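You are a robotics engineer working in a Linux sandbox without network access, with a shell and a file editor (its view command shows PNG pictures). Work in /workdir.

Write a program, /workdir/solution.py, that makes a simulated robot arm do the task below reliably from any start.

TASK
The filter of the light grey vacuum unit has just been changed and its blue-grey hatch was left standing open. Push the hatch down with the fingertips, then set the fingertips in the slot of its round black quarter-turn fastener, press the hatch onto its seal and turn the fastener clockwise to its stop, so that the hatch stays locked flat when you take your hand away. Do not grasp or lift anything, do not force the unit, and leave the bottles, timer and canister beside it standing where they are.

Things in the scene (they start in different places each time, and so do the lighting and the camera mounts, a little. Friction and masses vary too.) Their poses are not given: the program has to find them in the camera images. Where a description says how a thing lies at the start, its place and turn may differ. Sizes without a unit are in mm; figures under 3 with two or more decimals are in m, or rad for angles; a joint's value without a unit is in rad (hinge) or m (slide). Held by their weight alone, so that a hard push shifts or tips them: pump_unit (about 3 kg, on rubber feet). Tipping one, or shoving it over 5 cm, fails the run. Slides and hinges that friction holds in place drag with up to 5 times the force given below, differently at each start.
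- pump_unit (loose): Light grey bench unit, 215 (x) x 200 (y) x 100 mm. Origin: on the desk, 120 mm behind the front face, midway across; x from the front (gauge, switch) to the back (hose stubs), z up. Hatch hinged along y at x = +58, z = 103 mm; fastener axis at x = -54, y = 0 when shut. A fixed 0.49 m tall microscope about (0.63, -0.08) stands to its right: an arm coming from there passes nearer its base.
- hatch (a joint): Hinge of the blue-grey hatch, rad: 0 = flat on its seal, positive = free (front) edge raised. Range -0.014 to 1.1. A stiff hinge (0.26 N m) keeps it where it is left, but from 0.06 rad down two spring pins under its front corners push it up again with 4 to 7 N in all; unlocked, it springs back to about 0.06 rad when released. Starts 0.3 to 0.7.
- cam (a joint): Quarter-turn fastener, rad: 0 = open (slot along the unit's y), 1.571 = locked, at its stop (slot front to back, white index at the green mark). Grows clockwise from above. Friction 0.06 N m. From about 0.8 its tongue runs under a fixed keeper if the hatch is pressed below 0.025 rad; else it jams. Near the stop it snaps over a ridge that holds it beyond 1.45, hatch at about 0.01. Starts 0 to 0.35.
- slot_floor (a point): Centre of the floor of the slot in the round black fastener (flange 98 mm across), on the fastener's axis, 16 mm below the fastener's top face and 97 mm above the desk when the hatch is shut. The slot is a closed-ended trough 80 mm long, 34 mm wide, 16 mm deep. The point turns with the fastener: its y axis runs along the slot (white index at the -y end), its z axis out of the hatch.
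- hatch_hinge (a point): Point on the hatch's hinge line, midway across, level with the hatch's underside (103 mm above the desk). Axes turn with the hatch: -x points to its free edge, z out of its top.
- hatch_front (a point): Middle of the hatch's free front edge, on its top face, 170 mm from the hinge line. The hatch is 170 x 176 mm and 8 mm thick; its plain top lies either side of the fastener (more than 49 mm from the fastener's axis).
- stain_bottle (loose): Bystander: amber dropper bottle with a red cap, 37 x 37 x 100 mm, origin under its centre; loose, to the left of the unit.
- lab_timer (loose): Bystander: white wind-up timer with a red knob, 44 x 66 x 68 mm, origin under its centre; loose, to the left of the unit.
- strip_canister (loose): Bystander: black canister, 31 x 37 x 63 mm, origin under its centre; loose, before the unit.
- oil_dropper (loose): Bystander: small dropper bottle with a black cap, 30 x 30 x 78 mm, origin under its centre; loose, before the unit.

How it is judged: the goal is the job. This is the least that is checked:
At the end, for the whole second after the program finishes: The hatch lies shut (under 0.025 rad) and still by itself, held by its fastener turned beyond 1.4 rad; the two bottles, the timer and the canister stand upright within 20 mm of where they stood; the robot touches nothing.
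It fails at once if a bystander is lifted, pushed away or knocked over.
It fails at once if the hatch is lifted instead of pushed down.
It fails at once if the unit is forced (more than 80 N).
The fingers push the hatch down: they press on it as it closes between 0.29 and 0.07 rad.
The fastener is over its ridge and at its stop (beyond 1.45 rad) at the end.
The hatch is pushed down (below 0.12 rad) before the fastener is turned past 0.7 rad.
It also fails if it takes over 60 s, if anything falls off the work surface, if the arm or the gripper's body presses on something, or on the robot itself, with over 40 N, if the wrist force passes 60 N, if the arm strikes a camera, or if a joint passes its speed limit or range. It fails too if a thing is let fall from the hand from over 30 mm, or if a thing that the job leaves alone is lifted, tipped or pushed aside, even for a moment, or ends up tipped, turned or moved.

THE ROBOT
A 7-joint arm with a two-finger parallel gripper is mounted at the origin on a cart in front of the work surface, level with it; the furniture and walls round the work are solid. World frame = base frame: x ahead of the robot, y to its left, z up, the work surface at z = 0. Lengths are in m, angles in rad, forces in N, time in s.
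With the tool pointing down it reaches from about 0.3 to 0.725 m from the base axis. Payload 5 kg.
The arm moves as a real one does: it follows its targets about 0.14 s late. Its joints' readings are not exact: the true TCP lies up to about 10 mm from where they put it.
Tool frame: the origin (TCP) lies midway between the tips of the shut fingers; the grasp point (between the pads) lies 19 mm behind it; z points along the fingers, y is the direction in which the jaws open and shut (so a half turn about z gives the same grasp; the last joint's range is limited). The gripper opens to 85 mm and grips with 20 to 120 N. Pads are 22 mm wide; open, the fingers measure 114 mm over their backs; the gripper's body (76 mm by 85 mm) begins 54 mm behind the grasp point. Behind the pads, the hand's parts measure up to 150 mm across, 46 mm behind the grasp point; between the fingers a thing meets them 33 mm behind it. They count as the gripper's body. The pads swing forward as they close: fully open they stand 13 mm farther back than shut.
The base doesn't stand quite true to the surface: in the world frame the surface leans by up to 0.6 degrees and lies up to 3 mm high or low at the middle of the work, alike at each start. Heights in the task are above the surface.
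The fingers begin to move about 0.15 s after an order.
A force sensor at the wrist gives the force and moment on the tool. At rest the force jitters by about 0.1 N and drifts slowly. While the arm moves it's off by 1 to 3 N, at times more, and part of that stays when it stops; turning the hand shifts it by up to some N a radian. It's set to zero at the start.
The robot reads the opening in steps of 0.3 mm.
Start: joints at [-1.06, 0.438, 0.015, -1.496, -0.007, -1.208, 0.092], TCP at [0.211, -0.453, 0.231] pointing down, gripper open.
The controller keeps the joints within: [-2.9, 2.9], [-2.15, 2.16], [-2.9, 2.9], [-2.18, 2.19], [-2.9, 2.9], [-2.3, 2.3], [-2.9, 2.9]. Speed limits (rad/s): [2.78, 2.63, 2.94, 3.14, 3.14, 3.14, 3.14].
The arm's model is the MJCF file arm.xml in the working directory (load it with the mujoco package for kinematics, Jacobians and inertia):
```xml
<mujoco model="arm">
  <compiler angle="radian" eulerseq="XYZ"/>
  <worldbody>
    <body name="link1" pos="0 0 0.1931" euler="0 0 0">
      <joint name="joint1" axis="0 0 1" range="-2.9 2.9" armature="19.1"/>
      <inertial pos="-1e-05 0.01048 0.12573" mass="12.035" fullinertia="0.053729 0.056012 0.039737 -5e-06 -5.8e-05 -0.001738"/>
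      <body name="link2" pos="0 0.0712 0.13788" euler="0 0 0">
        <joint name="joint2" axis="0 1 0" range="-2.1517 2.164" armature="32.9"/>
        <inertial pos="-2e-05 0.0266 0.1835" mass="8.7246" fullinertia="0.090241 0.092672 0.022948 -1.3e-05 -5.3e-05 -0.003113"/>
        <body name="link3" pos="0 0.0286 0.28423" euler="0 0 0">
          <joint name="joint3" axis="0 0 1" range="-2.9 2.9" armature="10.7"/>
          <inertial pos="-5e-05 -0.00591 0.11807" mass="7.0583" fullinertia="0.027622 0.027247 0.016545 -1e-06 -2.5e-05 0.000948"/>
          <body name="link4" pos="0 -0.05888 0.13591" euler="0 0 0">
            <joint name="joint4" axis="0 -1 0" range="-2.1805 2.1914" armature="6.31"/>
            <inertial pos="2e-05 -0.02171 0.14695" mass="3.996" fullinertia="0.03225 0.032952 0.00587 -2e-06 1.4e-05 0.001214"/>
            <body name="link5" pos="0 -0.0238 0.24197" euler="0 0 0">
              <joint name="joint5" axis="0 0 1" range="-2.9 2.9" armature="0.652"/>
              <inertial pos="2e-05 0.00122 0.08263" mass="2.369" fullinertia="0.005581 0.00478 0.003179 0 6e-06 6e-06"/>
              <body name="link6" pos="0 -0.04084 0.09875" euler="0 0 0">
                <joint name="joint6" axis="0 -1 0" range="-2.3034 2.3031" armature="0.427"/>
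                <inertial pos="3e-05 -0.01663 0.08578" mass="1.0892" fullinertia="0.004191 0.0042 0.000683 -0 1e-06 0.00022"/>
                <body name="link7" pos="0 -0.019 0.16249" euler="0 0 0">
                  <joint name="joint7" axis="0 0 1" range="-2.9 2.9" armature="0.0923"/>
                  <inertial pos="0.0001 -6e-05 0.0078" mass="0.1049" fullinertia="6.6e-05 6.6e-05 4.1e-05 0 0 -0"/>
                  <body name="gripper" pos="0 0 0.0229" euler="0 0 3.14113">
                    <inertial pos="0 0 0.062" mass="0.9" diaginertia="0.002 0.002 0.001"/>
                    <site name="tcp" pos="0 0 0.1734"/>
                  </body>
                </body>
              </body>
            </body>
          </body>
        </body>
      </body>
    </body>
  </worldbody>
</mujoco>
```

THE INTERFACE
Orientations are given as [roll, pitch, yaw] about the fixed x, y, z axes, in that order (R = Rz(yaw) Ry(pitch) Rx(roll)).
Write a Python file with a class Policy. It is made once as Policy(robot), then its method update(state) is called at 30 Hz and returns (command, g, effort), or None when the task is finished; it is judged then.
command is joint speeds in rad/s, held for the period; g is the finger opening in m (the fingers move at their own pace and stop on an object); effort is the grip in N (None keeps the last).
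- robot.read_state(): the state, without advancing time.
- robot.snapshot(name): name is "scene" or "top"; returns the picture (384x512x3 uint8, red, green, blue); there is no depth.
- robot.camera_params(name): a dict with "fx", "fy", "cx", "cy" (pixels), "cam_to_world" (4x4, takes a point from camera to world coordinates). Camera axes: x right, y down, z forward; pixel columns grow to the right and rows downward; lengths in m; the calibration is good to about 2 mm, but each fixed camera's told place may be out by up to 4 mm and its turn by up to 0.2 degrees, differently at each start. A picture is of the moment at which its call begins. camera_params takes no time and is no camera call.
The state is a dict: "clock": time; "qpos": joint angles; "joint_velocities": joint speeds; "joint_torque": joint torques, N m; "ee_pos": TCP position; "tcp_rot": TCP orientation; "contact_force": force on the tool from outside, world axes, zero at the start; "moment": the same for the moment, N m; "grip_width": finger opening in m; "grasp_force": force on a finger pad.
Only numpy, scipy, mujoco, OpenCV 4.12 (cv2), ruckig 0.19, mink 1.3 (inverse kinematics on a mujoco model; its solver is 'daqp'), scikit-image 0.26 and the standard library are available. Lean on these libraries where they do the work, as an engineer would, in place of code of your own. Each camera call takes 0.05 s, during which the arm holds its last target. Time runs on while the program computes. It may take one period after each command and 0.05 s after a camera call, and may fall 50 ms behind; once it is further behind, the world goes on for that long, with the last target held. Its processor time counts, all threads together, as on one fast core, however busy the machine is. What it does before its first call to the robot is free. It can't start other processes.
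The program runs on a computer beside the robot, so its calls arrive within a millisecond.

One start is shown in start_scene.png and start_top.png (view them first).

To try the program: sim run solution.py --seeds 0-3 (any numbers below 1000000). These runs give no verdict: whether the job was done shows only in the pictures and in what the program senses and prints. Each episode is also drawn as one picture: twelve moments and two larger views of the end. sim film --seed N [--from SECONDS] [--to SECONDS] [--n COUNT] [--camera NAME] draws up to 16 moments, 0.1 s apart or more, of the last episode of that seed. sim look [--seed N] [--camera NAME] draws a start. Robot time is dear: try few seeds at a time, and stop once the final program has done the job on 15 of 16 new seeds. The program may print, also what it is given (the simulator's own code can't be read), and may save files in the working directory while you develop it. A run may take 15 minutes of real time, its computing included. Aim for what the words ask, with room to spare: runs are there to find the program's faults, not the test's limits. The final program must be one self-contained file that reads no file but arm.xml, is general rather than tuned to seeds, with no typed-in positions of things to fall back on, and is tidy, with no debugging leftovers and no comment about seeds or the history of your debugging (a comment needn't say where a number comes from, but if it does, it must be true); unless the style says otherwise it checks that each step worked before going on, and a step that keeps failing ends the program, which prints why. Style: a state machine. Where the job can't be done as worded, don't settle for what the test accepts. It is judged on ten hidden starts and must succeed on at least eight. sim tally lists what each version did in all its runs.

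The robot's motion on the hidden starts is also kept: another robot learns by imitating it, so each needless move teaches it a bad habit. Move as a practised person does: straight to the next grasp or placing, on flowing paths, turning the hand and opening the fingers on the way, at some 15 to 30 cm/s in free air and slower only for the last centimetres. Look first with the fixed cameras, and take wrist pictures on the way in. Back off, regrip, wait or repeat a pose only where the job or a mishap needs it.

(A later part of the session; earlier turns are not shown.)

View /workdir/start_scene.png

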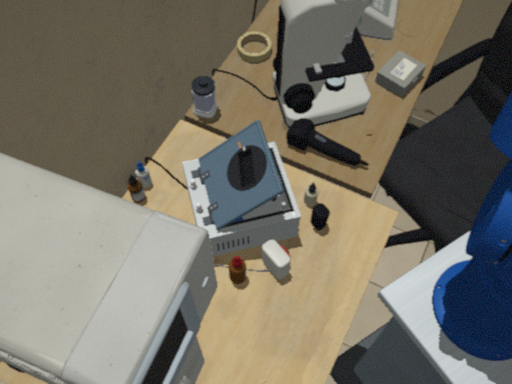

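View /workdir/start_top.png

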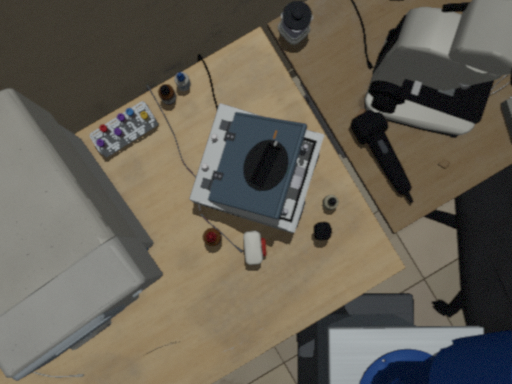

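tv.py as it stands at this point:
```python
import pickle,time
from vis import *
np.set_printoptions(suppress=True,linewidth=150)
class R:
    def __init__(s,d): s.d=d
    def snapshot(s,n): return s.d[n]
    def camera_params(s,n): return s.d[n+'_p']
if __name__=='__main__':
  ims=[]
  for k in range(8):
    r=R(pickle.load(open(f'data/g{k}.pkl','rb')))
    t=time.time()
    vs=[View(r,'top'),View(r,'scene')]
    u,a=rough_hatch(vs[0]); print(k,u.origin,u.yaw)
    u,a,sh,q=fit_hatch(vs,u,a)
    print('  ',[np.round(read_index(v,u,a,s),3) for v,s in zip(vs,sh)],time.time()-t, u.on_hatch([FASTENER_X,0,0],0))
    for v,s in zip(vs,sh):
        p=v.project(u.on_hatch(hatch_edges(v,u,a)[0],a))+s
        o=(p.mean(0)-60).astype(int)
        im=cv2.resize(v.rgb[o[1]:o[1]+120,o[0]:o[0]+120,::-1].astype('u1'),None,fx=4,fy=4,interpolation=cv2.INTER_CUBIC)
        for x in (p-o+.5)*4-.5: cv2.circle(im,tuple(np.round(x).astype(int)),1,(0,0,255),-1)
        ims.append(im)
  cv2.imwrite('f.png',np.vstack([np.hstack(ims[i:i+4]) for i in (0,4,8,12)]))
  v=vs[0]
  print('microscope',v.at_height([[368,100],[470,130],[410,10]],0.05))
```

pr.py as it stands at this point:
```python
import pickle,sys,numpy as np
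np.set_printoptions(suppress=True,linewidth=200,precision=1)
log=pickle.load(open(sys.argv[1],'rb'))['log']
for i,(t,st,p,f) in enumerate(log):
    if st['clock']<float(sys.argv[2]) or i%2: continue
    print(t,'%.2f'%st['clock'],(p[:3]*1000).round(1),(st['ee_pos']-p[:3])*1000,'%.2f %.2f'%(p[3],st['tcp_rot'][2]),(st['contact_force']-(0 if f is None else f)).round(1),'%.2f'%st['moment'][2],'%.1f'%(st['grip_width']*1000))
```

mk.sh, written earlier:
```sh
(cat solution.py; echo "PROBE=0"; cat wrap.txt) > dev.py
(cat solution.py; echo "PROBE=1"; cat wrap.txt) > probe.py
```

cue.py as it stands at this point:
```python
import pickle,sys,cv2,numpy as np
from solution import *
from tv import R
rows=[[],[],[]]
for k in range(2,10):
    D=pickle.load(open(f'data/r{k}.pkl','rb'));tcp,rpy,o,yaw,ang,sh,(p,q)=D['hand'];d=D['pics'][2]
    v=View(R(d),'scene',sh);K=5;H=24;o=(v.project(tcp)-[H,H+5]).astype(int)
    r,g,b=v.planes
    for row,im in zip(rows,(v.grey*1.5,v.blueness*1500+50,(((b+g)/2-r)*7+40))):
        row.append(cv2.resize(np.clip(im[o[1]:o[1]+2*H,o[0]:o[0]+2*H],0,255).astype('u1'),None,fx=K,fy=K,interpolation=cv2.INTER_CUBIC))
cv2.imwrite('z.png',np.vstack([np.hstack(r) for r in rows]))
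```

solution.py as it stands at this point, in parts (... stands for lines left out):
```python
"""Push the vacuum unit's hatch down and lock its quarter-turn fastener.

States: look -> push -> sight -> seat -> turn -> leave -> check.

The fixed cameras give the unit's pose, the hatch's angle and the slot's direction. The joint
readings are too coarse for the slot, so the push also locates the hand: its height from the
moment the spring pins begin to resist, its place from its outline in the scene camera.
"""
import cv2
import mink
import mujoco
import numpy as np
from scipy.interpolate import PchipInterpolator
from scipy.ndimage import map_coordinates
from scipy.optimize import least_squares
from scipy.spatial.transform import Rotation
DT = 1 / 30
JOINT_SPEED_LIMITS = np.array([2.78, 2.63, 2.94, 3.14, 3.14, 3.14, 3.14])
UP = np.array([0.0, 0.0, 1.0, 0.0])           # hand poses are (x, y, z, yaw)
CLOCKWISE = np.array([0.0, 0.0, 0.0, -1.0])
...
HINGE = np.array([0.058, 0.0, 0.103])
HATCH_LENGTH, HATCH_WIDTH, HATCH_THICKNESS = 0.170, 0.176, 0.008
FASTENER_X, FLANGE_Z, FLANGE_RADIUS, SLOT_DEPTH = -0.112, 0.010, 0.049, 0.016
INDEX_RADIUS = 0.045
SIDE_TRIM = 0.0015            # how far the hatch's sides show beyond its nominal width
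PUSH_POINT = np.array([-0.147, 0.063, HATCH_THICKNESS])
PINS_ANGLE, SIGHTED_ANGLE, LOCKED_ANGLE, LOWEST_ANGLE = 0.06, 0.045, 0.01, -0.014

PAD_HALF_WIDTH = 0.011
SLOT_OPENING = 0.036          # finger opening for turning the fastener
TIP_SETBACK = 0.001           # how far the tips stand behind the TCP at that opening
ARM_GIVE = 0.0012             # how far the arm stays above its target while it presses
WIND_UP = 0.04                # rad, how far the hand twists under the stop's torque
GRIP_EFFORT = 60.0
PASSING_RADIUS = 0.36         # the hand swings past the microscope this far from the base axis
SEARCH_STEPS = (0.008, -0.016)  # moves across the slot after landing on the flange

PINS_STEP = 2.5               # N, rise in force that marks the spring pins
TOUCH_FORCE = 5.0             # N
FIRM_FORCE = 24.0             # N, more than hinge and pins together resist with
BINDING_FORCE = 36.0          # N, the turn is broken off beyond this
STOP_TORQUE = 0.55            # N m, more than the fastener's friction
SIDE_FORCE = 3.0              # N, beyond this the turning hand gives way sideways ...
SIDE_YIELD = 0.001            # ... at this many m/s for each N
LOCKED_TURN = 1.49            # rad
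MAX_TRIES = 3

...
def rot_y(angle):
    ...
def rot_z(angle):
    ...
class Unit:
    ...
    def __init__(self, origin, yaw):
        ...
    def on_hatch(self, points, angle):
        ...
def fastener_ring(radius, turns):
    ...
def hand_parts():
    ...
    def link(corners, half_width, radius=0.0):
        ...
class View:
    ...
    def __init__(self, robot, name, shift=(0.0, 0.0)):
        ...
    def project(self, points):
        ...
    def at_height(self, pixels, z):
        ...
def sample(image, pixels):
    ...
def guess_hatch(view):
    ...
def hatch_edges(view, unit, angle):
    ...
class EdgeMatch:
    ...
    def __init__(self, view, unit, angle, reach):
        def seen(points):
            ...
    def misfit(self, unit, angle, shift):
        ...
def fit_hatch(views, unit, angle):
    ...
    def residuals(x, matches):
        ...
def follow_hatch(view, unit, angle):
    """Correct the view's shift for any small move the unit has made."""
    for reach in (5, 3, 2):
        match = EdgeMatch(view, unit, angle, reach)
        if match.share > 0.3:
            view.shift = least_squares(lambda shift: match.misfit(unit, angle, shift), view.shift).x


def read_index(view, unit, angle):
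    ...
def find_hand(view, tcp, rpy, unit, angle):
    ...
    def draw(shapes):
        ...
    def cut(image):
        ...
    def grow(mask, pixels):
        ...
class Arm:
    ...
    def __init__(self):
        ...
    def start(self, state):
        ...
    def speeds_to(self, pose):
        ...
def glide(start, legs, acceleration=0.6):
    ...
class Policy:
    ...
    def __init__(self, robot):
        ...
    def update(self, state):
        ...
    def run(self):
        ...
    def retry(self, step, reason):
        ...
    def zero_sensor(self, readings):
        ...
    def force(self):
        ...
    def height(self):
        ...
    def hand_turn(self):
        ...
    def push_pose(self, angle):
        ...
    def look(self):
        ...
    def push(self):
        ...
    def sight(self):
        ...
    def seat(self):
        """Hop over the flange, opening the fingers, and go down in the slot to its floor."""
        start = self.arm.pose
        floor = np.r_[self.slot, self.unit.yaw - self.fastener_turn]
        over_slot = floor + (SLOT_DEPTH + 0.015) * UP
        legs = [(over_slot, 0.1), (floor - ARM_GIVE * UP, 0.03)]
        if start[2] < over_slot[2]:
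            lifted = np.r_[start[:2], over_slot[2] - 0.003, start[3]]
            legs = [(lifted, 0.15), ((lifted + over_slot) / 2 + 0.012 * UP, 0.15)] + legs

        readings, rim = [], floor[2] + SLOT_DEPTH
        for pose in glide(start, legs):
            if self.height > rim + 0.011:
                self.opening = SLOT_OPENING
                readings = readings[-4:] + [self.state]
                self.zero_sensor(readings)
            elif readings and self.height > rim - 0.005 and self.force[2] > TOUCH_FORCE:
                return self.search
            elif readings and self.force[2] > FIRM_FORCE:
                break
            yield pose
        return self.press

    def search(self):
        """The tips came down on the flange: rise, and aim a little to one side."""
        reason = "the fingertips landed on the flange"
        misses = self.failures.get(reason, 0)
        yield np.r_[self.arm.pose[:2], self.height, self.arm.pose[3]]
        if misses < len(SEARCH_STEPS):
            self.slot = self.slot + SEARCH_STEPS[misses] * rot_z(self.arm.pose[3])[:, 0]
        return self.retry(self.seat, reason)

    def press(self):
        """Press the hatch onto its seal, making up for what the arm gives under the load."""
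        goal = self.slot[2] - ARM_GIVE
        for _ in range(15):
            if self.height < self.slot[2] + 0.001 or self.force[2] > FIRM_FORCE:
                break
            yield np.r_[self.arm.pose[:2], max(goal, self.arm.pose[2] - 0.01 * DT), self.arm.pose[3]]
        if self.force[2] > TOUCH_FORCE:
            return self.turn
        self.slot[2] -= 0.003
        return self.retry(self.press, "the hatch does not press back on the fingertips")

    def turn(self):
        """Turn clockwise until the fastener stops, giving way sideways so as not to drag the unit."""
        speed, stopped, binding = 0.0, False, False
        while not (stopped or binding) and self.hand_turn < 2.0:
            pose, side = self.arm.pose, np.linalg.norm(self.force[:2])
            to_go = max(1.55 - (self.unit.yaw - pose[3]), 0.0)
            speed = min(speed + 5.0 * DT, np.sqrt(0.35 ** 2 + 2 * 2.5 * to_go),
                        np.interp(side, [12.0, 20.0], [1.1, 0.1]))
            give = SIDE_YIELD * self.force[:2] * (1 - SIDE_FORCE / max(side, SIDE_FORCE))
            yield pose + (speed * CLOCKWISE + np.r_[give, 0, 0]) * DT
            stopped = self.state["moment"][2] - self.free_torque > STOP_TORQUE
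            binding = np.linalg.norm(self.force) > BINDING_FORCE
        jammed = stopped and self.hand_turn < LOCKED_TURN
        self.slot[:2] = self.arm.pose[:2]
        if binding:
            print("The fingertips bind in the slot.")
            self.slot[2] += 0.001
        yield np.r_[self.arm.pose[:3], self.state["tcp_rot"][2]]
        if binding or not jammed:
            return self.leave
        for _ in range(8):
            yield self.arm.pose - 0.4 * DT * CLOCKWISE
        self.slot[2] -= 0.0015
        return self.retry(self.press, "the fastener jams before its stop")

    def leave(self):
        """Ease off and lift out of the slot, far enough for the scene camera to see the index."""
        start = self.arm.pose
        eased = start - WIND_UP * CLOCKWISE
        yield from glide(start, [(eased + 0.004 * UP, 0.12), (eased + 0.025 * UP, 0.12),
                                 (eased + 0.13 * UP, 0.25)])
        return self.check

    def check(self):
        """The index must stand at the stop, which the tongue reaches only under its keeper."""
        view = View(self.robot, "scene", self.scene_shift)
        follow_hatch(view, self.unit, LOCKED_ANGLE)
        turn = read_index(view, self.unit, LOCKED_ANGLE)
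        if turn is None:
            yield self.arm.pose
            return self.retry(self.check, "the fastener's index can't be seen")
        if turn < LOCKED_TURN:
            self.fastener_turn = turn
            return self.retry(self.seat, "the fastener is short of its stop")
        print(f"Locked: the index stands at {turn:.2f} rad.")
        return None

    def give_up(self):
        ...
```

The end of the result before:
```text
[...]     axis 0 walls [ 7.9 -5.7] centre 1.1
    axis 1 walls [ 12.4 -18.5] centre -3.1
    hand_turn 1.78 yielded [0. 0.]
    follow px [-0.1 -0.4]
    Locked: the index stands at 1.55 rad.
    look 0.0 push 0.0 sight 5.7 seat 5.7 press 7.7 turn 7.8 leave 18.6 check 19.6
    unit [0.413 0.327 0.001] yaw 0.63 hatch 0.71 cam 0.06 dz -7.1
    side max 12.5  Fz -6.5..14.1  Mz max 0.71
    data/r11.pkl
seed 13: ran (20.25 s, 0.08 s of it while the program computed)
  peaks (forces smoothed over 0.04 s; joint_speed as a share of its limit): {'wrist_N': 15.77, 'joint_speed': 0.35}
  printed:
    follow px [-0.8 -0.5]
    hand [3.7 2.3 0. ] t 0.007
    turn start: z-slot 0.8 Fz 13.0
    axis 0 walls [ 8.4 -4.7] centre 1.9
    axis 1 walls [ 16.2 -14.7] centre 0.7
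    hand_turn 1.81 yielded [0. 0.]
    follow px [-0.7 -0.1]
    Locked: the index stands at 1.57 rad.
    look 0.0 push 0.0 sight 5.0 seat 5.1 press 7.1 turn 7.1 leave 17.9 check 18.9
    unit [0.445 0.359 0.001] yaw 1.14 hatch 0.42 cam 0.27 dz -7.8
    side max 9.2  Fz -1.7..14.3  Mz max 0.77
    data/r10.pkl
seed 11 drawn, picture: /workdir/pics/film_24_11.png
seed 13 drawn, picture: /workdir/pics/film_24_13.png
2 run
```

```bash
cd /workdir; python - <<'E'
s=open('solution.py').read()
a='''    for reach in (5, 3, 2):
        match = EdgeMatch(view, unit, angle, reach)
        if match.share > 0.3:
            view.shift = least_squares(lambda shift: match.misfit(unit, angle, shift), view.shift).x
'''
b='''    def residuals(shift, match):
        return np.r_[match.misfit(unit, angle, shift), shift - view.shift]

    for reach in (5, 3, 2):
        view.shift = least_squares(residuals, view.shift, args=(EdgeMatch(view, unit, angle, reach),)).x
'''
assert a in s
s=s.replace(a,b).replace("Correct the view's shift for any small move the unit has made.","Correct the view's shift by whatever edges of the lowered hatch the arm leaves in sight.")
open('solution.py','w').write(s)
E
python - <<'E'
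import pickle,numpy as np
from solution import *
from tv import R
for k in range(2,12):
    D=pickle.load(open(f'data/r{k}.pkl','rb'));P=D['pics']
    vs=[View(R(P[0]),'top'),View(R(P[1]),'scene')];u,a,q=fit_hatch(vs,*guess_hatch(vs[0]))
    v=View(R(P[2]),'scene',vs[1].shift);follow_hatch(v,u,.045);print(k,(v.shift-vs[1].shift).round(1),round(EdgeMatch(v,u,.045,2).share,2))
E
sh mk.sh
for f in "a:[-.011,0,0]" "b:[0,0,.0045]" "c:[.002,.012,0]"; do (cat dev.py; cat <<E
_Q=Policy
class Policy(_Q):
    def sight(s):
        r=yield from super().sight(); s.slot=s.slot+rot_z(s.unit.yaw-s.fastener_turn)@np.array(${f#*:}); return r
E
) > fault_${f%%:*}.py; done
sim run fault_a.py --seeds 15; sim run fault_b.py --seeds 12; sim run fault_c.py --seeds 13
```

```text
2 [-0.6 -0.3] 0.62
3 [ 0.1 -0.7] 0.57
4 [-0.7 -0.6] 0.27
5 [-0.8 -0.8] 0.25
6 [-0.3 -0.5] 0.64
7 [-0.8 -0.5] 0.29
8 [-0.5 -0.4] 0.53
9 [-0.6 -1.2] 0.14
10 [-0.8 -0.5] 0.41
11 [-0.8 -0.5] 0.29
seed 15: ran (12.37 s)
  peaks (forces smoothed over 0.04 s; joint_speed as a share of its limit): {'wrist_N': 34.47, 'joint_speed': 0.35}
  printed:
    follow px [-0.5 -1.1]
    hand [0.4 2.8 0. ] t 0.007
    Trying again: the fingertips landed on the flange.
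    turn start: z-slot 0.8 Fz 14.8
    hand_turn 1.68 yielded [0. 0.]
    follow px [-0.2 -0.1]
    Locked: the index stands at 1.57 rad.
    look 0.0 push 0.0 sight 5.1 seat 5.2 search 6.6 seat 6.6 press 8.2 turn 8.2 leave 10.0 check 11.0
    unit [0.439 0.295 0.001] yaw 0.53 hatch 0.45 cam 0.32 dz -7.7
    side max 13.1  Fz -1.4..33.5  Mz max 0.62
    data/r12.pkl
seed 15 drawn, picture: /workdir/pics/film_25_15.png
1 run
seed 12: ran (12.29 s, 0.06 s of it while the program computed)
  peaks (forces smoothed over 0.04 s; joint_speed as a share of its limit): {'wrist_N': 19.63, 'joint_speed': 0.35}
  printed:
    follow px [-0.8 -0.8]
    hand [ 0.4 -1.5 -0. ] t 0.004
    Trying again: the hatch does not press back on the fingertips.
    turn start: z-slot 0.9 Fz 14.0
    hand_turn 1.68 yielded [0. 0.]
    follow px [-0.5 -0.3]
    Locked: the index stands at 1.55 rad.
    look 0.0 push 0.0 sight 5.6 seat 5.7 press 7.7 press 7.8 turn 8.1 leave 9.9 check 10.9
    unit [0.554 0.315 0.001] yaw 0.49 hatch 0.58 cam 0.32 dz -8.4
    side max 12.1  Fz -7.1..16.7  Mz max 0.65
    data/r13.pkl
seed 12 drawn, picture: /workdir/pics/film_26_12.png
1 run
seed 13: ran (10.23 s)
  peaks (forces smoothed over 0.04 s; joint_speed as a share of its limit): {'wrist_N': 53.68, 'joint_speed': 0.31}
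  printed:
    follow px [-0.8 -0.4]
    hand [4.2 2.  0. ] t 0.004
    turn start: z-slot 4.1 Fz 33.1
    The fingertips bind in the slot.
    hand_turn 0.27 yielded [0. 0.]
    follow px [-0.7 -0.1]
    Trying again: the fastener's index can't be seen.
    follow px [-0.7 -0.1]
    Trying again: the fastener's index can't be seen.
    follow px [-0.7 -0.1]
    Giving up: the fastener's index can't be seen.
    look 0.0 push 0.0 sight 5.0 seat 5.0 press 6.9 turn 6.9 leave 7.0 check 8.0 check 8.0 check 8.1 give_up 8.2
    unit [0.445 0.359 0.001] yaw 1.14 hatch 0.42 cam 0.27 dz -7.8
    side max 9.2  Fz -0.8..53.4  Mz max 0.22
    data/r14.pkl
seed 13 drawn, picture: /workdir/pics/film_27_13.png
1 run
```

```bash
cd /workdir; python pr.py data/r14.pkl 5.9 | head -26; echo; python pr.py data/r12.pkl 6.3 | head -64; echo; python pr.py data/r13.pkl 7.5 | head -48
```

```text
seat 5.95 [410.5 317.2 115.1] [ 0.1 -0.3  5.1] 0.87 0.88 [-0.1 -0.3  0.3] 0.04 36.0
seat 6.02 [410.5 317.2 113.1] [-0.6 -1.1  4.6] 0.87 0.88 [-0.6  0.1 -0.3] 0.04 36.0
seat 6.08 [410.5 317.2 111.1] [-0.9 -1.4  5.4] 0.87 0.87 [-0.2 -0.5 -0.2] 0.04 36.0
seat 6.15 [410.5 317.2 109. ] [ 0.3 -0.2  6.5] 0.87 0.87 [ 0.8  0.1 -0.3] 0.04 36.0
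seat 6.22 [410.5 317.2 107.1] [1.6 1.  7.4] 0.87 0.87 [ 0.3 -0.3  0.8] 0.05 36.0
seat 6.28 [410.5 317.2 105. ] [2.3 1.6 7.6] 0.87 0.87 [0.7 0.3 0.2] 0.04 36.0
seat 6.35 [410.5 317.2 103. ] [1.8 1.3 7. ] 0.87 0.87 [ 0.3 -0.1 -0.3] 0.05 36.0
seat 6.42 [410.5 317.2 101. ] [1.1 0.7 6.2] 0.87 0.87 [ 0.4 -0.2  0.1] 0.06 36.0
seat 6.48 [410.5 317.2  99. ] [0.7 0.3 5.6] 0.87 0.87 [ 0.4 -0.2 -0.3] 0.04 36.0
seat 6.55 [410.5 317.2  97. ] [0.6 0.3 5.4] 0.87 0.87 [ 0.8 -0.2 -0.4] 0.04 36.0
seat 6.62 [410.5 317.2  95. ] [0.6 0.3 5.4] 0.87 0.87 [ 0.1  0.1 -0.5] 0.04 36.0
seat 6.68 [410.5 317.2  93. ] [0.6 0.3 5.5] 0.87 0.87 [-2.2 -0.6 12.7] 0.09 36.0
seat 6.75 [410.5 317.2  91. ] [0.6 0.3 5.8] 0.87 0.87 [-3.1 -2.6 15.8] 0.15 36.0
seat 6.82 [410.5 317.2  89.1] [0.7 0.2 6.1] 0.87 0.87 [-4.5 -2.4 17.3] 0.19 36.0
turn 6.88 [410.4 317.1  88.6] [0.9 0.3 4.8] 0.87 0.87 [-7.3 -1.3 33.1] 0.21 36.0
leave 6.95 [410.4 317.1  88.9] [1.3 0.7 3.3] 0.88 0.87 [-8.9  0.3 47.5] 0.21 36.0
leave 7.02 [410.4 317.1  91.6] [1.8 1.1 0.1] 0.91 0.87 [-8.9  0.6 53.3] 0.20 36.0
leave 7.08 [410.4 317.1  96.9] [ 1.9  1.2 -5.2] 0.91 0.88 [-7.4  2.3 52.7] 0.13 36.0
leave 7.15 [410.4 317.1 104.6] [  1.9   1.3 -12.8] 0.91 0.89 [-3.4  7.2 52.4] -0.03 36.0
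leave 7.22 [410.4 317.1 112.6] [  1.8   1.2 -20.1] 0.91 0.90 [-0.3  8.  40.6] -0.10 36.0
leave 7.28 [410.4 317.1 121.6] [ -0.1  -0.7 -25.8] 0.91 0.91 [3.4 2.9 2.2] -0.04 36.0
leave 7.35 [410.4 317.1 133.3] [ -2.3  -2.8 -31.9] 0.91 0.91 [-0.3 -1.5 -0.8] 0.04 36.0
leave 7.42 [410.4 317.1 147.6] [ -2.7  -3.4 -37.9] 0.91 0.91 [-0.3 -0.7 -0.3] 0.04 36.0
leave 7.48 [410.4 317.1 164.1] [ -2.3  -3.2 -43.4] 0.91 0.91 [ 0.1 -0.3  0.3] 0.05 36.0
leave 7.55 [410.4 317.1 179.8] [ -1.9  -3.1 -45.7] 0.91 0.91 [ 0.1 -0.1  0.3] 0.04 36.0
leave 7.62 [410.4 317.1 192.8] [ -1.4  -2.8 -43.3] 0.91 0.91 [-0.7 -0.9 -0.1] 0.04 36.0

seat 6.35 [381.  262.4 108.5] [2.1 1.2 6.2] 0.21 0.21 [-0.3  0.1  0. ] 0.01 36.0
seat 6.42 [381.  262.4 106.5] [1.4 0.7 6. ] 0.21 0.21 [-0.5 -0.5  0. ] 0.02 36.0
seat 6.48 [381.  262.4 104.5] [1.1 0.4 5.8] 0.21 0.21 [-0.4 -0.5 -0.6] 0.01 36.0
seat 6.55 [381.  262.4 102.5] [1.  0.4 5.7] 0.21 0.21 [-0.7 -0.1 -0.2] 0.01 36.0
seat 6.62 [381.  262.4 107.6] [ 1.   0.4 -1.3] 0.21 0.21 [-0.8 -1.  12.7] -0.00 36.0
seat 6.68 [381.  262.4 110.3] [ 0.8  0.2 -4.8] 0.21 0.21 [ 0.6  0.2 12.6] 0.02 36.0
seat 6.75 [381.  262.4 115.6] [  0.8   0.2 -10.1] 0.21 0.21 [ 0.4  0.2 12.7] 0.01 36.0
seat 6.82 [381.7 262.5 123.5] [ -0.1  -0.1 -17.9] 0.21 0.21 [4.1 3.  9.2] 0.03 36.0
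seat 6.88 [384.6 263.1 131.1] [ -5.3  -2.6 -23.6] 0.21 0.21 [-1.2 -0.7 -1.3] 0.01 36.0
seat 6.95 [387.8 263.8 125.9] [ -9.7  -4.5 -12.7] 0.21 0.21 [-2.   0.1 -1. ] 0.01 36.0
seat 7.02 [388.8 264.  121.3] [-6.9 -1.8 -0. ] 0.21 0.21 [0.1 0.2 0.5] 0.01 36.0
seat 7.08 [388.8 264.  119. ] [-1.2  2.1  6.9] 0.21 0.21 [ 2.   0.9 -0.1] 0.01 36.0
seat 7.15 [388.8 264.  117. ] [0.7 2.3 9.4] 0.21 0.21 [ 0.  -0.4 -0.9] 0.01 36.0
seat 7.22 [388.8 264.  115. ] [0.5 1.1 9.6] 0.21 0.21 [-0.2 -0.5 -0.4] 0.03 36.0
seat 7.28 [388.8 264.  113. ] [1.3 1.3 9. ] 0.21 0.21 [-0.5 -0.1  0. ] 0.02 36.0
seat 7.35 [388.8 264.  111. ] [2.2 1.8 8.1] 0.21 0.21 [ 0.5  0.6 -0. ] 0.02 36.0
seat 7.42 [388.8 264.  109. ] [1.7 1.4 6.9] 0.21 0.21 [ 0.4  0.5 -0.5] 0.02 36.0
seat 7.48 [388.8 264.  107. ] [0.9 0.8 6. ] 0.21 0.21 [ 0.   0.4 -0. ] 0.01 36.0
seat 7.55 [388.8 264.  105. ] [0.5 0.5 5.6] 0.21 0.21 [-0.5  0.3  0.5] 0.02 36.0
seat 7.62 [388.8 264.  103. ] [0.5 0.5 5.6] 0.21 0.21 [ 0. -0. -0.] 0.01 36.0
seat 7.68 [388.8 264.  101. ] [0.5 0.6 5.6] 0.21 0.21 [-0.4  0.5 -0.1] 0.02 36.0
seat 7.75 [388.8 264.   99. ] [0.5 0.6 5.6] 0.21 0.21 [-0.2  0.4  0. ] 0.01 36.0
seat 7.82 [388.8 264.   97. ] [0.4 0.6 5.5] 0.21 0.21 [-0.2  0.2 -0. ] 0.02 36.0
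seat 7.88 [388.8 264.   95. ] [0.3 0.6 5.3] 0.21 0.21 [ 0.4 -0.3 -0.2] 0.01 36.0
seat 7.95 [388.8 264.   93. ] [0.3 0.5 5.3] 0.21 0.21 [-0.1 -0.1 -0.4] 0.02 36.0
seat 8.02 [388.8 264.   91. ] [0.2 0.5 5.2] 0.21 0.21 [-0.4  0.7 -0.3] 0.02 36.0
seat 8.08 [388.8 264.   89.2] [0.2 0.6 5. ] 0.21 0.21 [-0.4  0.7  0.1] 0.02 36.0
seat 8.15 [388.8 264.   88.5] [0.2 0.6 3.6] 0.21 0.21 [-0.5  0.5  0.4] 0.01 36.0
turn 8.22 [388.8 264.   88.5] [0.3 0.4 2. ] 0.21 0.21 [-2.7  2.1 14.8] -0.04 36.0
turn 8.28 [388.7 264.1  88.5] [0.4 0.4 1.1] 0.18 0.21 [-3.6  1.4 15.3] -0.04 36.0
turn 8.35 [388.7 264.1  88.5] [0.5 0.5 0.8] 0.13 0.21 [-2.6  1.2 15.3] 0.02 36.0
turn 8.42 [388.7 264.1  88.5] [0.9 0.7 0.8] 0.06 0.18 [ 0.9 -0.8 14.6] 0.11 36.0
turn 8.48 [388.7 264.1  88.5] [1.3 0.8 0.8] -0.02 0.14 [ 3.  -0.7 13.4] 0.12 36.0
turn 8.55 [388.7 264.1  88.5] [1.4 0.8 0.8] -0.09 0.08 [ 2.6 -0.6 13.7] 0.13 36.0
turn 8.62 [388.7 264.1  88.5] [1.4 0.8 0.8] -0.16 0.01 [ 2.4  0.7 14.5] 0.14 36.0
turn 8.68 [388.7 264.1  88.5] [1.4 0.8 0.8] -0.24 -0.06 [ 2.9  0.  14.8] 0.12 36.0
turn 8.75 [388.8 264.1  88.5] [1.3 0.8 0.8] -0.31 -0.13 [ 3.7  0.3 15.2] 0.13 36.0
turn 8.82 [388.8 264.1  88.5] [1.3 0.8 0.8] -0.38 -0.20 [ 3.2  0.9 13.9] 0.13 36.0
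turn 8.88 [388.9 264.1  88.5] [1.2 0.8 0.8] -0.46 -0.27 [ 3.9  1.  15.2] 0.13 36.0
turn 8.95 [389.  264.1  88.5] [1.1 0.8 0.8] -0.53 -0.35 [ 4.3  1.7 14.4] 0.12 36.0
turn 9.02 [389.1 264.2  88.5] [1.  0.7 0.8] -0.60 -0.42 [ 5.6  1.6 14.1] 0.12 36.0
turn 9.08 [389.3 264.2  88.5] [0.8 0.7 0.8] -0.68 -0.49 [ 6.4  2.1 14.2] 0.13 36.0
turn 9.15 [389.6 264.3  88.5] [0.6 0.6 0.8] -0.75 -0.57 [ 6.7  2.5 14.1] 0.11 36.0
turn 9.22 [389.9 264.5  88.5] [0.5 0.3 0.8] -0.82 -0.64 [ 6.6  3.9 14.1] 0.12 36.0
turn 9.28 [390.2 264.7  88.5] [ 0.3 -0.1  0.8] -0.89 -0.71 [ 7.5  4.7 14.7] 0.12 36.0
turn 9.35 [390.6 264.9  88.5] [-0.1 -0.4  0.7] -0.95 -0.79 [ 9.   5.  14.4] 0.12 36.0
turn 9.42 [391.  265.1  88.5] [-0.6 -0.9  0.3] -0.99 -0.85 [10.3  6.7 14.4] 0.12 36.0
turn 9.48 [391.6 265.5  88.5] [-1.2 -1.3 -0.1] -1.02 -0.91 [11.5  6.2 15. ] 0.12 36.0
turn 9.55 [391.9 265.6  88.5] [-1.2 -1.3 -0.3] -1.05 -0.96 [ 5.1  1.5 14.9] 0.11 36.0
turn 9.62 [391.9 265.6  88.5] [-1.  -1.3 -0.5] -1.07 -1.00 [-2.9 -0.8 25.1] 0.11 36.0
turn 9.68 [391.6 265.5  88.5] [-0.7 -1.1 -0.7] -1.09 -1.03 [-7.  -2.9 31.2] 0.10 36.0
turn 9.75 [391.3 265.3  88.5] [-0.4 -1.  -0.7] -1.12 -1.05 [-7.5 -4.2 33.1] 0.11 36.0
turn 9.82 [391.  265.2  88.5] [-0.1 -0.8 -0.7] -1.14 -1.08 [-6.9 -4.1 33.5] 0.11 36.0
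turn 9.88 [390.8 265.   88.5] [ 0.2 -0.6 -0.7] -1.16 -1.10 [-6.9 -4.2 33.2] 0.11 36.0
turn 9.95 [390.5 264.8  88.5] [ 0.5 -0.5 -0.7] -1.19 -1.12 [-6.7 -3.9 33.2] 0.30 36.0
leave 10.02 [390.5 264.8  88.9] [ 0.5 -0.4 -1. ] -1.13 -1.15 [-4.5 -4.2 32.7] 0.59 36.0
leave 10.08 [390.5 264.8  91.5] [ 0.5 -0.4 -3.7] -1.10 -1.15 [-4.6 -3.7 32.7] 0.42 36.0
leave 10.15 [390.5 264.8  96.9] [ 0.5 -0.4 -9. ] -1.10 -1.13 [-4.8 -4.3 32.8] -0.04 36.0
leave 10.22 [390.5 264.8 104.5] [  0.3  -0.6 -16.6] -1.10 -1.12 [ 4.4  2.4 26.3] -0.11 36.0
leave 10.28 [390.5 264.8 112.5] [ -1.1  -1.8 -23.1] -1.10 -1.10 [ 0.6  0.5 -0.3] 0.01 36.0
leave 10.35 [390.5 264.8 121.5] [ -3.3  -3.7 -27.6] -1.10 -1.10 [-0.3  0.5 -1.4] -0.00 36.0
leave 10.42 [390.5 264.8 133.2] [ -2.9  -3.6 -30.9] -1.10 -1.10 [ 0.5  0.7 -0.9] 0.00 36.0
leave 10.48 [390.5 264.8 147.5] [ -1.3  -2.3 -34.3] -1.10 -1.10 [0.8 0.6 0. ] 0.00 36.0
leave 10.55 [390.5 264.8 164. ] [ -0.6  -2.  -39. ] -1.10 -1.10 [ 0.3  1.4 -0.1] 0.00 36.0

seat 7.54 [505.8 291.4  95.2] [0.3 0.6 5.4] 0.18 0.18 [ 0.2 -0.4 -0. ] -0.00 36.0
seat 7.61 [505.8 291.4  93.2] [0.3 0.6 5.4] 0.18 0.18 [-0.1 -0.4  0.6] -0.01 36.0
seat 7.67 [505.8 291.4  92.1] [0.2 0.6 4.5] 0.18 0.18 [-0.  -0.5 -0.1] -0.01 36.0
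press 7.74 [505.8 291.4  91.9] [0.1 0.6 2.7] 0.18 0.18 [-0.4 -0.5 -0. ] -0.01 36.0
press 7.81 [505.8 291.4  91.2] [0.2 0.3 1.9] 0.18 0.18 [-0.1  0.  -0.2] -0.00 36.0
press 7.88 [505.8 291.4  90.5] [0.1 0.2 1.7] 0.18 0.18 [ 0.2 -0.4 -0.3] -0.02 36.0
press 7.94 [505.8 291.4  89.9] [0.2 0.3 2. ] 0.18 0.18 [-1.2 -1.1  2.7] -0.04 36.0
press 8.01 [505.8 291.4  89.2] [0.3 0.3 2.4] 0.18 0.18 [-2.5 -1.7  8.2] -0.07 36.0
press 8.07 [505.8 291.4  88.9] [0.3 0.3 2.5] 0.18 0.18 [-4.2 -2.3 14. ] -0.10 36.0
turn 8.14 [505.7 291.3  88.9] [0.4 0.4 2.1] 0.17 0.18 [-4.5 -2.9 14. ] -0.10 36.0
turn 8.21 [505.6 291.3  88.9] [0.5 0.4 1.7] 0.14 0.18 [-3.9 -2.3 14.2] -0.10 36.0
turn 8.28 [505.6 291.2  88.9] [0.6 0.5 1.5] 0.09 0.17 [-1.7 -3.6 14.3] -0.03 36.0
turn 8.34 [505.6 291.2  88.9] [1.1 0.6 1.5] 0.02 0.14 [ 0.4 -3.2 13.4] 0.02 36.0
turn 8.41 [505.7 291.1  88.9] [1.6 0.7 1.5] -0.05 0.10 [ 2.2 -3.7 13. ] 0.33 36.0
turn 8.47 [505.7 291.   88.9] [1.7 0.5 1.5] -0.12 0.04 [ 1.2 -3.9 13.1] 0.32 36.0
turn 8.54 [505.7 290.9  88.9] [1.8 0.4 1.5] -0.20 -0.02 [ 1.4 -5.9 13.5] 0.33 36.0
turn 8.61 [505.8 290.5  88.9] [1.8 0.5 1.5] -0.27 -0.09 [ 0.9 -8.6 12.8] 0.34 36.0
turn 8.68 [505.8 290.2  88.9] [1.8 0.6 1.5] -0.34 -0.17 [ 0.7 -7.2 13. ] 0.33 36.0
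turn 8.74 [505.9 290.   88.9] [1.6 0.3 1.3] -0.42 -0.24 [ 4.5 -4.1 13. ] 0.34 36.0
turn 8.81 [506.1 289.8  88.9] [1.5 0.2 1.3] -0.49 -0.31 [ 4.4 -6.  13.7] 0.34 36.0
turn 8.88 [506.2 289.5  88.9] [1.4 0.2 1.2] -0.56 -0.39 [ 3.  -6.9 13. ] 0.34 36.0
turn 8.94 [506.3 289.2  88.9] [1.4 0.2 1.1] -0.64 -0.46 [ 1.7 -9.  13.4] 0.34 36.0
turn 9.01 [506.3 288.9  88.9] [1.3 0.2 1. ] -0.71 -0.53 [ 0.3 -8.1 12.9] 0.34 36.0
turn 9.07 [506.4 288.6  88.9] [1.2 0.1 0.9] -0.78 -0.61 [ 1.  -7.  13.3] 0.32 36.0
turn 9.14 [506.4 288.3  88.9] [1.1 0.  0.8] -0.86 -0.68 [ 0.3 -7.6 12.8] 0.33 36.0
turn 9.21 [506.3 288.   88.9] [ 1.1 -0.1  0.6] -0.92 -0.75 [-1.5 -6.6 14.3] 0.33 36.0
turn 9.28 [506.3 287.8  88.9] [ 1.  -0.2  0.5] -0.98 -0.82 [-1.3 -5.7 14.2] 0.33 36.0
turn 9.34 [506.3 287.7  88.9] [ 0.8 -0.4  0.3] -1.02 -0.89 [-1.4 -4.9 14.5] 0.33 36.0
turn 9.41 [506.2 287.5  88.9] [ 0.8 -0.5  0.2] -1.06 -0.95 [-2.  -4.9 15.2] 0.33 36.0
turn 9.47 [506.2 287.5  88.9] [ 0.7 -0.6  0.1] -1.08 -1.00 [-1.3 -4.1 15.6] 0.32 36.0
turn 9.54 [506.1 287.4  88.9] [ 0.6 -0.7 -0. ] -1.10 -1.03 [-1.2 -4.4 15.8] 0.31 36.0
turn 9.61 [506.1 287.2  88.9] [ 0.6 -0.6 -0.2] -1.13 -1.06 [-2.7 -4.2 16.4] 0.34 36.0
turn 9.68 [506.  287.1  88.9] [ 0.6 -0.6 -0.3] -1.15 -1.09 [-2.7 -4.6 16.3] 0.32 36.0
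turn 9.74 [505.9 287.   88.9] [ 0.6 -0.6 -0.4] -1.17 -1.11 [-2.3 -4.2 16.3] 0.32 36.0
turn 9.81 [505.9 286.9  88.9] [ 0.6 -0.6 -0.6] -1.20 -1.14 [-2.7 -3.5 15.9] 0.32 36.0
turn 9.88 [505.8 286.9  88.9] [ 0.7 -0.4 -0.7] -1.22 -1.16 [-4.4  1.5 16.6] 0.51 36.0
leave 9.94 [505.8 286.9  89.2] [ 0.9 -0.2 -1. ] -1.17 -1.18 [-6.6  7.3 16.7] 0.65 36.0
leave 10.01 [505.8 286.9  91.9] [ 0.9 -0.1 -3.7] -1.14 -1.19 [-7.4  8.7 16.6] 0.62 36.0
leave 10.07 [505.8 286.9  97.2] [ 0.9 -0.1 -9.1] -1.13 -1.17 [-7.4  8.5 15.4] 0.01 36.0
leave 10.14 [505.8 286.9 104.9] [  0.9  -0.1 -16.7] -1.13 -1.16 [-6.1 10.4 10.7] -0.26 36.0
leave 10.21 [505.8 286.9 112.9] [  0.1  -0.9 -23.7] -1.13 -1.14 [ 0.3  2.7 -2.2] 0.08 36.0
leave 10.28 [505.8 286.9 121.9] [ -2.7  -2.7 -28.7] -1.13 -1.14 [-0.9  5.3 -6.7] 0.16 36.0
leave 10.34 [505.8 286.9 133.6] [ -3.1  -3.2 -32.1] -1.13 -1.14 [-2.8  2.8 -4.2] 0.08 36.0
leave 10.41 [505.8 286.9 147.9] [ -1.7  -2.5 -35.4] -1.13 -1.13 [-0.9  0.7  0.2] 0.00 36.0
leave 10.47 [505.8 286.9 164.4] [ -0.7  -2.  -39.5] -1.13 -1.13 [-0.2 -0.1 -0.3] -0.00 36.0
leave 10.54 [505.8 286.9 180. ] [ -0.5  -2.  -41.6] -1.13 -1.13 [-0.7  0.2  0.1] 0.01 36.0
leave 10.61 [505.8 286.9 193.1] [ -0.3  -2.1 -39.5] -1.13 -1.13 [-1.4 -0.1 -0.3] 0.01 36.0
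leave 10.68 [505.8 286.9 203.5] [  0.5  -1.8 -34.1] -1.13 -1.13 [-0.8 -0.5  0.6] 0.01 36.0
```

```bash
cd /workdir; python - <<'E'
s=open('solution.py').read()
def rep(a,b):
    global s
    assert s.count(a)==1,a
    s=s.replace(a,b)
rep("ARM_GIVE = 0.0012 ","ARM_GIVE = 0.0007 ")
rep("SLOT_OPENING = 0.036","SLOT_OPENING = 0.034")
rep('''            elif readings and self.height > rim - 0.005 and self.force[2] > TOUCH_FORCE:
                return self.search
            elif readings and self.force[2] > FIRM_FORCE:
                break
''','''            elif readings and self.force[2] > TOUCH_FORCE:
                return self.search if self.height > rim - 0.005 else self.press
''')
a=s.index('    def search(self)');b=s.index('    def leave(self)')
s=s[:a]+'''    def search(self):
        """The tips came down on the slot's rim: stop, and aim a little to one side."""
        reason = "the fingertips missed the slot"
        misses = self.failures.get(reason, 0)
        yield np.r_[self.arm.pose[:2], self.height, self.arm.pose[3]]
        if misses < len(SEARCH_STEPS):
            self.slot = self.slot + SEARCH_STEPS[misses] * rot_z(self.arm.pose[3])[:, 0]
        return self.retry(self.seat, reason)

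    def press(self):
        """Press the hatch onto its seal, and check that it pushes back at the right depth."""
        goal = self.slot[2] - ARM_GIVE
        for _ in range(25):
            if self.height < self.slot[2] + 0.0012 or self.force[2] > FIRM_FORCE:
                break
            yield np.r_[self.arm.pose[:2], max(goal, self.arm.pose[2] - 0.012 * DT), self.arm.pose[3]]
        if self.height > self.slot[2] + 0.003:
            return self.search
        if self.force[2] > TOUCH_FORCE:
            return self.turn
        self.slot[2] -= 0.003
        return self.retry(self.press, "the hatch does not press back on the fingertips")

    def turn(self):
        """Turn clockwise until the fastener stops, giving way so as not to drag or force the unit."""
        speed = 0.0
        while self.state["moment"][2] - self.free_torque < STOP_TORQUE and self.hand_turn < 2.1:
            pose, side = self.arm.pose, np.linalg.norm(self.force[:2])
            if np.linalg.norm(self.force) > BINDING_FORCE:
                self.slot = np.r_[pose[:2], self.slot[2] + 0.001]
                self.fastener_turn = self.hand_turn
                return self.retry(self.seat, "the fingertips bind in the slot")
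            to_go = max(1.55 - (self.unit.yaw - pose[3]), 0.0)
            speed = min(speed + 5.0 * DT, np.sqrt(0.35 ** 2 + 2 * 2.5 * to_go),
                        np.interp(side, [12.0, 20.0], [1.1, 0.1]))
            give = SIDE_YIELD * self.force[:2] * (1 - SIDE_FORCE / max(side, SIDE_FORCE))
            too_deep = self.height < self.slot[2] - 0.0003 or self.force[2] > FIRM_FORCE
            rise = 0.005 if too_deep and pose[2] < self.slot[2] + 0.0008 else 0.0
            yield pose + np.r_[give, rise, -speed] * DT
        at_stop = self.hand_turn > LOCKED_TURN
        yield np.r_[self.arm.pose[:3], self.state["tcp_rot"][2]]
        if at_stop:
            return self.leave
        for _ in range(12):
            yield self.arm.pose - 0.4 * DT * CLOCKWISE
        self.slot[2] -= 0.0015
        return self.retry(self.press, "the fastener jams before its stop")

'''+s[b:]
rep("States: look -> push -> sight -> seat -> turn -> leave -> check.","States: look -> push -> sight -> seat -> press -> turn -> leave -> check. A failed step is tried\nagain (through search if the slot was missed); one that keeps failing ends in give_up.")
rep("after landing on the flange","after missing it")
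rep("the turn is broken off beyond this","beyond this the fingertips are set in afresh")
open('solution.py','w').write(s)
E
sh mk.sh
for f in "b:[0,0,.0032]" "c:[.002,.012,0]"; do (cat dev.py; cat <<E
_Q=Policy
class Policy(_Q):
    def sight(s):
        r=yield from super().sight(); s.slot=s.slot+rot_z(s.unit.yaw-s.fastener_turn)@np.array(${f#*:}); return r
E
) > fault_${f%%:*}.py; done
sim run fault_b.py --seeds 3; sim run fault_c.py --seeds 13;  sim run dev.py --seeds 15
```

```text
seed 3: ran (11.5 s)
  peaks (forces smoothed over 0.04 s; joint_speed as a share of its limit): {'wrist_N': 13.95, 'joint_speed': 0.35}
  printed:
    follow px [ 0.2 -0.8]
    hand [ 5.8 -1.4  0. ] t 0.007
    turn start: z-slot 0.8 Fz 9.0
    hand_turn 1.89 yielded [1.  2.3]
    follow px [-0.2 -0.9]
    Locked: the index stands at 1.56 rad.
    look 0.0 push 0.0 sight 4.7 seat 4.8 press 6.7 turn 6.8 leave 9.2 check 10.2
    unit [0.395 0.351 0.001] yaw 1.35 hatch 0.32 cam 0.33 dz -7.0
    side max 10.9  Fz -12.4..9.2  Mz max 0.95
    data/r15.pkl
seed 3 drawn, picture: /workdir/pics/film_28_3.png
1 run
seed 13: ran (12.13 s)
  peaks (forces smoothed over 0.04 s; joint_speed as a share of its limit): {'wrist_N': 26.78, 'joint_speed': 0.34}
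  printed:
    follow px [-0.8 -0.4]
    hand [4.2 2.  0. ] t 0.004
    turn start: z-slot 1.2 Fz 21.9
    hand_turn 1.91 yielded [10.  -2.1]
    follow px [-0.1  0.5]
    Locked: the index stands at 1.57 rad.
    look 0.0 push 0.0 sight 5.0 seat 5.0 press 6.7 turn 7.2 leave 9.8 check 10.8
    unit [0.445 0.359 0.001] yaw 1.14 hatch 0.42 cam 0.27 dz -7.8
    side max 14.6  Fz -7.7..24.8  Mz max 1.01
    data/r16.pkl
seed 13 drawn, picture: /workdir/pics/film_29_13.png
1 run
seed 15: ran (11.52 s, 0.06 s of it while the program computed)
  peaks (forces smoothed over 0.04 s; joint_speed as a share of its limit): {'wrist_N': 19.26, 'joint_speed': 0.34}
  printed:
    follow px [-0.6 -1.2]
    hand [-0.1  3.1  0. ] t 0.004
    turn start: z-slot 0.8 Fz 15.1
    hand_turn 1.70 yielded [ 1.  -5.3]
    follow px [-0.3 -0.7]
    Locked: the index stands at 1.56 rad.
    look 0.0 push 0.0 sight 5.1 seat 5.2 press 7.2 turn 7.3 leave 9.2 check 10.2
    unit [0.439 0.295 0.001] yaw 0.53 hatch 0.45 cam 0.32 dz -7.7
    side max 13.4  Fz -9.9..15.6  Mz max 0.72
    data/r17.pkl
seed 15 drawn, picture: /workdir/pics/film_30_15.png
1 run
```

```bash
cd /workdir; sed -i 's/ or i%2//' pr.py; python pr.py data/r15.pkl 9.1 | head -24; echo; python pr.py data/r17.pkl 9.1 | head -24
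```

```text
turn 9.12 [378.1 302.1  94.4] [ 0.8 -1.5 -2.1] -0.53 -0.53 [-2.1  1.3 -3.4] 0.62 34.2
leave 9.15 [378.1 302.1  94.8] [ 0.8 -1.5 -2.5] -0.52 -0.54 [-2.5  1.3 -3. ] 0.86 34.2
leave 9.18 [378.1 302.1  95.8] [ 0.8 -1.5 -3.5] -0.51 -0.54 [-3.   1.3 -3.2] 0.95 34.2
leave 9.22 [378.1 302.1  97.4] [ 0.8 -1.5 -5.1] -0.49 -0.54 [-3.1  1.5 -3.2] 0.94 34.2
leave 9.25 [378.1 302.1  99.8] [ 0.7 -1.6 -7.4] -0.49 -0.54 [ 0.3  4.5 -3.6] 0.72 34.2
leave 9.28 [378.1 302.1 102.8] [  0.5  -1.8 -10.4] -0.49 -0.53 [ 3.1  5.6 -4.3] 0.41 33.9
leave 9.32 [378.1 302.1 106.4] [  0.4  -1.9 -13.8] -0.49 -0.52 [ 5.1  6.1 -8.2] 0.18 33.9
leave 9.35 [378.1 302.1 110.4] [  0.2  -2.2 -17.3] -0.49 -0.51 [ 6.   3.  -6.6] 0.08 33.9
leave 9.38 [378.1 302.1 114.4] [ -0.1  -2.5 -20.3] -0.49 -0.50 [ 7.1  1.3 -7.1] 0.10 33.9
leave 9.42 [378.1 302.1 118.4] [ -0.4  -2.8 -22.6] -0.49 -0.50 [ 6.2  1.2 -6.7] 0.10 33.9
leave 9.45 [378.1 302.1 122.6] [ -0.6  -3.1 -24.4] -0.49 -0.50 [ 6.2 -0.  -5.8] 0.09 33.9
leave 9.48 [378.1 302.1 127.5] [ -0.8  -3.3 -26.1] -0.49 -0.50 [ 4.8 -0.4 -3.7] 0.06 33.9
leave 9.52 [378.1 302.1 133. ] [ -1.   -3.5 -28. ] -0.49 -0.49 [ 0.6  0.3 -0.2] -0.00 33.9
leave 9.55 [378.1 302.1 139.1] [ -1.2  -3.8 -30. ] -0.49 -0.49 [ 0.1 -0.5  0.1] 0.00 33.9
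leave 9.58 [378.1 302.1 146. ] [ -1.1  -3.8 -32.1] -0.49 -0.49 [-0.1 -0.1  0.5] 0.01 33.9
leave 9.62 [378.1 302.1 153.5] [ -0.8  -3.6 -34.5] -0.49 -0.49 [-0.1  0.4 -0. ] -0.00 33.9
leave 9.65 [378.1 302.1 161.6] [ -0.5  -3.5 -37.1] -0.49 -0.49 [-0.1  0.3 -0.3] 0.01 33.9
leave 9.68 [378.1 302.1 169.9] [ -0.4  -3.5 -39.6] -0.49 -0.49 [ 0.2 -0.2  0.5] 0.00 33.9
leave 9.72 [378.1 302.1 178.1] [ -0.3  -3.5 -41.4] -0.49 -0.49 [ 0.3  0.1 -0.6] -0.01 33.9
leave 9.75 [378.1 302.1 185.6] [ -0.3  -3.6 -42. ] -0.49 -0.49 [1.1 0.8 0.2] -0.00 33.9
leave 9.78 [378.1 302.1 192.5] [ -0.2  -3.6 -41.5] -0.49 -0.49 [-0.3  0.7  0. ] 0.00 33.9
leave 9.82 [378.1 302.1 198.7] [  0.1  -3.5 -39.9] -0.49 -0.49 [0.6 0.7 0.1] -0.01 33.9
leave 9.85 [378.1 302.1 204.2] [  0.5  -3.2 -37.5] -0.49 -0.49 [ 0.8 -0.6  0.6] -0.01 33.9
leave 9.88 [378.1 302.1 209.1] [  0.9  -2.9 -34.4] -0.49 -0.49 [1.1 0.  0.6] -0.01 33.9

turn 9.11 [393.2 259.1  90.7] [-0.8  1.6 -2.2] -1.22 -1.15 [-2.   2.9 15. ] 0.50 34.2
turn 9.14 [393.2 259.1  90.7] [-0.8  1.7 -2.2] -1.16 -1.16 [-2.   6.3 14.5] 0.63 34.2
leave 9.18 [393.2 259.1  91. ] [-0.8  1.7 -2.5] -1.16 -1.17 [-2.   9.7 14.4] 0.69 34.2
leave 9.21 [393.2 259.1  92. ] [-0.8  1.7 -3.5] -1.15 -1.18 [-1.9 10.5 14.1] 0.72 34.2
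leave 9.24 [393.2 259.1  93.7] [-0.8  1.7 -5.2] -1.13 -1.18 [-2.  10.1 14.1] 0.64 34.2
leave 9.28 [393.2 259.1  96. ] [-0.8  1.7 -7.5] -1.12 -1.17 [-1.6 10.1 14.2] 0.35 34.2
leave 9.31 [393.2 259.1  99. ] [ -0.8   1.7 -10.5] -1.12 -1.16 [-1.5 10.1 13.9] 0.12 34.2
leave 9.34 [393.2 259.1 102.7] [ -0.8   1.7 -14.1] -1.12 -1.15 [-2.1 10.6 10.8] -0.10 34.2
leave 9.38 [393.2 259.1 106.7] [ -0.7   1.7 -17.8] -1.12 -1.14 [-1.9  5.1 -1.3] 0.05 33.9
leave 9.41 [393.2 259.1 110.7] [ -1.    1.4 -21. ] -1.12 -1.13 [ 1.5  5.2 -3.6] 0.10 33.9
leave 9.44 [393.2 259.1 114.7] [ -2.1   0.5 -23.8] -1.12 -1.13 [ 1.7  6.3 -5.4] 0.16 33.9
leave 9.47 [393.2 259.1 118.9] [ -3.2  -0.3 -25.9] -1.12 -1.13 [ 1.7  8.7 -6.7] 0.23 33.9
leave 9.51 [393.2 259.1 123.7] [ -3.9  -0.9 -28. ] -1.12 -1.12 [-3.9  7.8 -9.9] 0.18 33.9
leave 9.54 [393.2 259.1 129.2] [ -4.5  -1.5 -30.1] -1.12 -1.12 [-4.6  7.7 -9.1] 0.18 33.9
leave 9.57 [393.2 259.1 135.4] [ -4.6  -1.7 -32.3] -1.12 -1.12 [-4.   4.3 -7.2] 0.10 33.9
leave 9.61 [393.2 259.1 142.2] [ -4.3  -1.7 -34.7] -1.12 -1.12 [-0.1 -0.6 -1.6] -0.00 33.9
leave 9.64 [393.2 259.1 149.7] [ -3.9  -1.5 -37.4] -1.12 -1.12 [-0.1  0.3 -0.5] 0.00 33.9
leave 9.68 [393.2 259.1 157.8] [ -3.7  -1.4 -40.2] -1.12 -1.12 [ 0.   1.  -1.7] -0.00 33.9
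leave 9.71 [393.2 259.1 166.2] [ -3.5  -1.3 -42.8] -1.12 -1.12 [ 0.7  0.4 -0.8] -0.01 33.9
leave 9.74 [393.2 259.1 174.3] [ -3.4  -1.4 -44.7] -1.12 -1.12 [ 0.8  0.  -1.5] -0.01 33.9
leave 9.78 [393.2 259.1 181.9] [ -3.3  -1.4 -45.4] -1.12 -1.12 [ 0.8 -1.  -1.8] 0.00 33.9
leave 9.81 [393.2 259.1 188.7] [ -3.1  -1.4 -44.9] -1.12 -1.12 [ 2.2 -0.6 -1.3] 0.00 33.9
leave 9.84 [393.2 259.1 194.9] [ -2.8  -1.3 -43.3] -1.12 -1.12 [ 1.6  0.8 -0.9] -0.01 33.9
leave 9.88 [393.2 259.1 200.4] [ -2.3  -1.  -40.8] -1.12 -1.12 [ 1.2  0.6 -0.2] 0.00 33.9
```

```bash
cd /workdir; python - <<'E'
s=open('solution.py').read()
a=s.index('    def leave(self)');b=s.index('    def check(self)')
s=s[:a]+'''    def leave(self):
        """Ease off, draw the fingers in from the slot's walls and lift until the index is in view."""
        start = self.arm.pose
        eased = start - WIND_UP * CLOCKWISE
        legs = [(eased + 0.004 * UP, 0.12), (eased + 0.01 * UP, 0.12), (eased + 0.026 * UP, 0.07),
                (eased + 0.13 * UP, 0.25)]
        for pose in glide(start, legs):
            if pose[2] > start[2] + 0.001:
                self.opening = 0.0
            yield pose
        return self.check

'''+s[b:]
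open('solution.py','w').write(s)
E
sh mk.sh; sim run dev.py --seeds 15,12,10
```

```text
seed 15: ran (11.7 s)
  peaks (forces smoothed over 0.04 s; joint_speed as a share of its limit): {'wrist_N': 18.88, 'joint_speed': 0.34}
  printed:
    follow px [-0.5 -1.1]
    hand [0.4 2.8 0. ] t 0.004
    turn start: z-slot 0.8 Fz 14.6
    hand_turn 1.73 yielded [ 1.4 -5.3]
    follow px [-0.3 -0. ]
    Locked: the index stands at 1.57 rad.
    look 0.0 push 0.0 sight 5.1 seat 5.2 press 7.1 turn 7.2 leave 9.2 check 10.3
    unit [0.439 0.295 0.001] yaw 0.53 hatch 0.45 cam 0.32 dz -7.7
    side max 12.2  Fz -1.6..15.6  Mz max 0.74
    data/r18.pkl
seed 12: ran (12.0 s)
  peaks (forces smoothed over 0.04 s; joint_speed as a share of its limit): {'wrist_N': 18.98, 'joint_speed': 0.35}
  printed:
    follow px [-1.  -0.7]
    hand [ 0. -2. -0.] t 0.008
    turn start: z-slot 1.1 Fz 14.8
    hand_turn 1.66 yielded [ 0.5 -5. ]
    follow px [-0.5  0.4]
    Locked: the index stands at 1.56 rad.
    look 0.0 push 0.0 sight 5.6 seat 5.7 press 7.6 turn 7.7 leave 9.5 check 10.7
    unit [0.554 0.315 0.001] yaw 0.49 hatch 0.58 cam 0.32 dz -8.4
    side max 12.0  Fz -2.4..17.1  Mz max 0.68
    data/r20.pkl
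seed 10: ran (11.73 s, 0.07 s of it while the program computed)
  peaks (forces smoothed over 0.04 s; joint_speed as a share of its limit): {'wrist_N': 19.04, 'joint_speed': 0.34}
  printed:
    follow px [-0.3 -0.5]
    hand [ 3.7  2.6 -0. ] t 0.008
    turn start: z-slot 0.9 Fz 13.1
    hand_turn 1.78 yielded [ 1.  -3.9]
    follow px [-0.1  0. ]
    Locked: the index stands at 1.58 rad.
    look 0.0 push 0.0 sight 5.0 seat 5.0 press 7.0 turn 7.1 leave 9.2 check 10.4
    unit [0.51  0.303 0.001] yaw 0.76 hatch 0.40 cam 0.29 dz -7.6
    side max 13.9  Fz -1.5..15.3  Mz max 0.73
    data/r19.pkl
seed 10 drawn, picture: /workdir/pics/film_33_10.png
seed 12 drawn, picture: /workdir/pics/film_33_12.png
seed 15 drawn, picture: /workdir/pics/film_33_15.png
3 run
```

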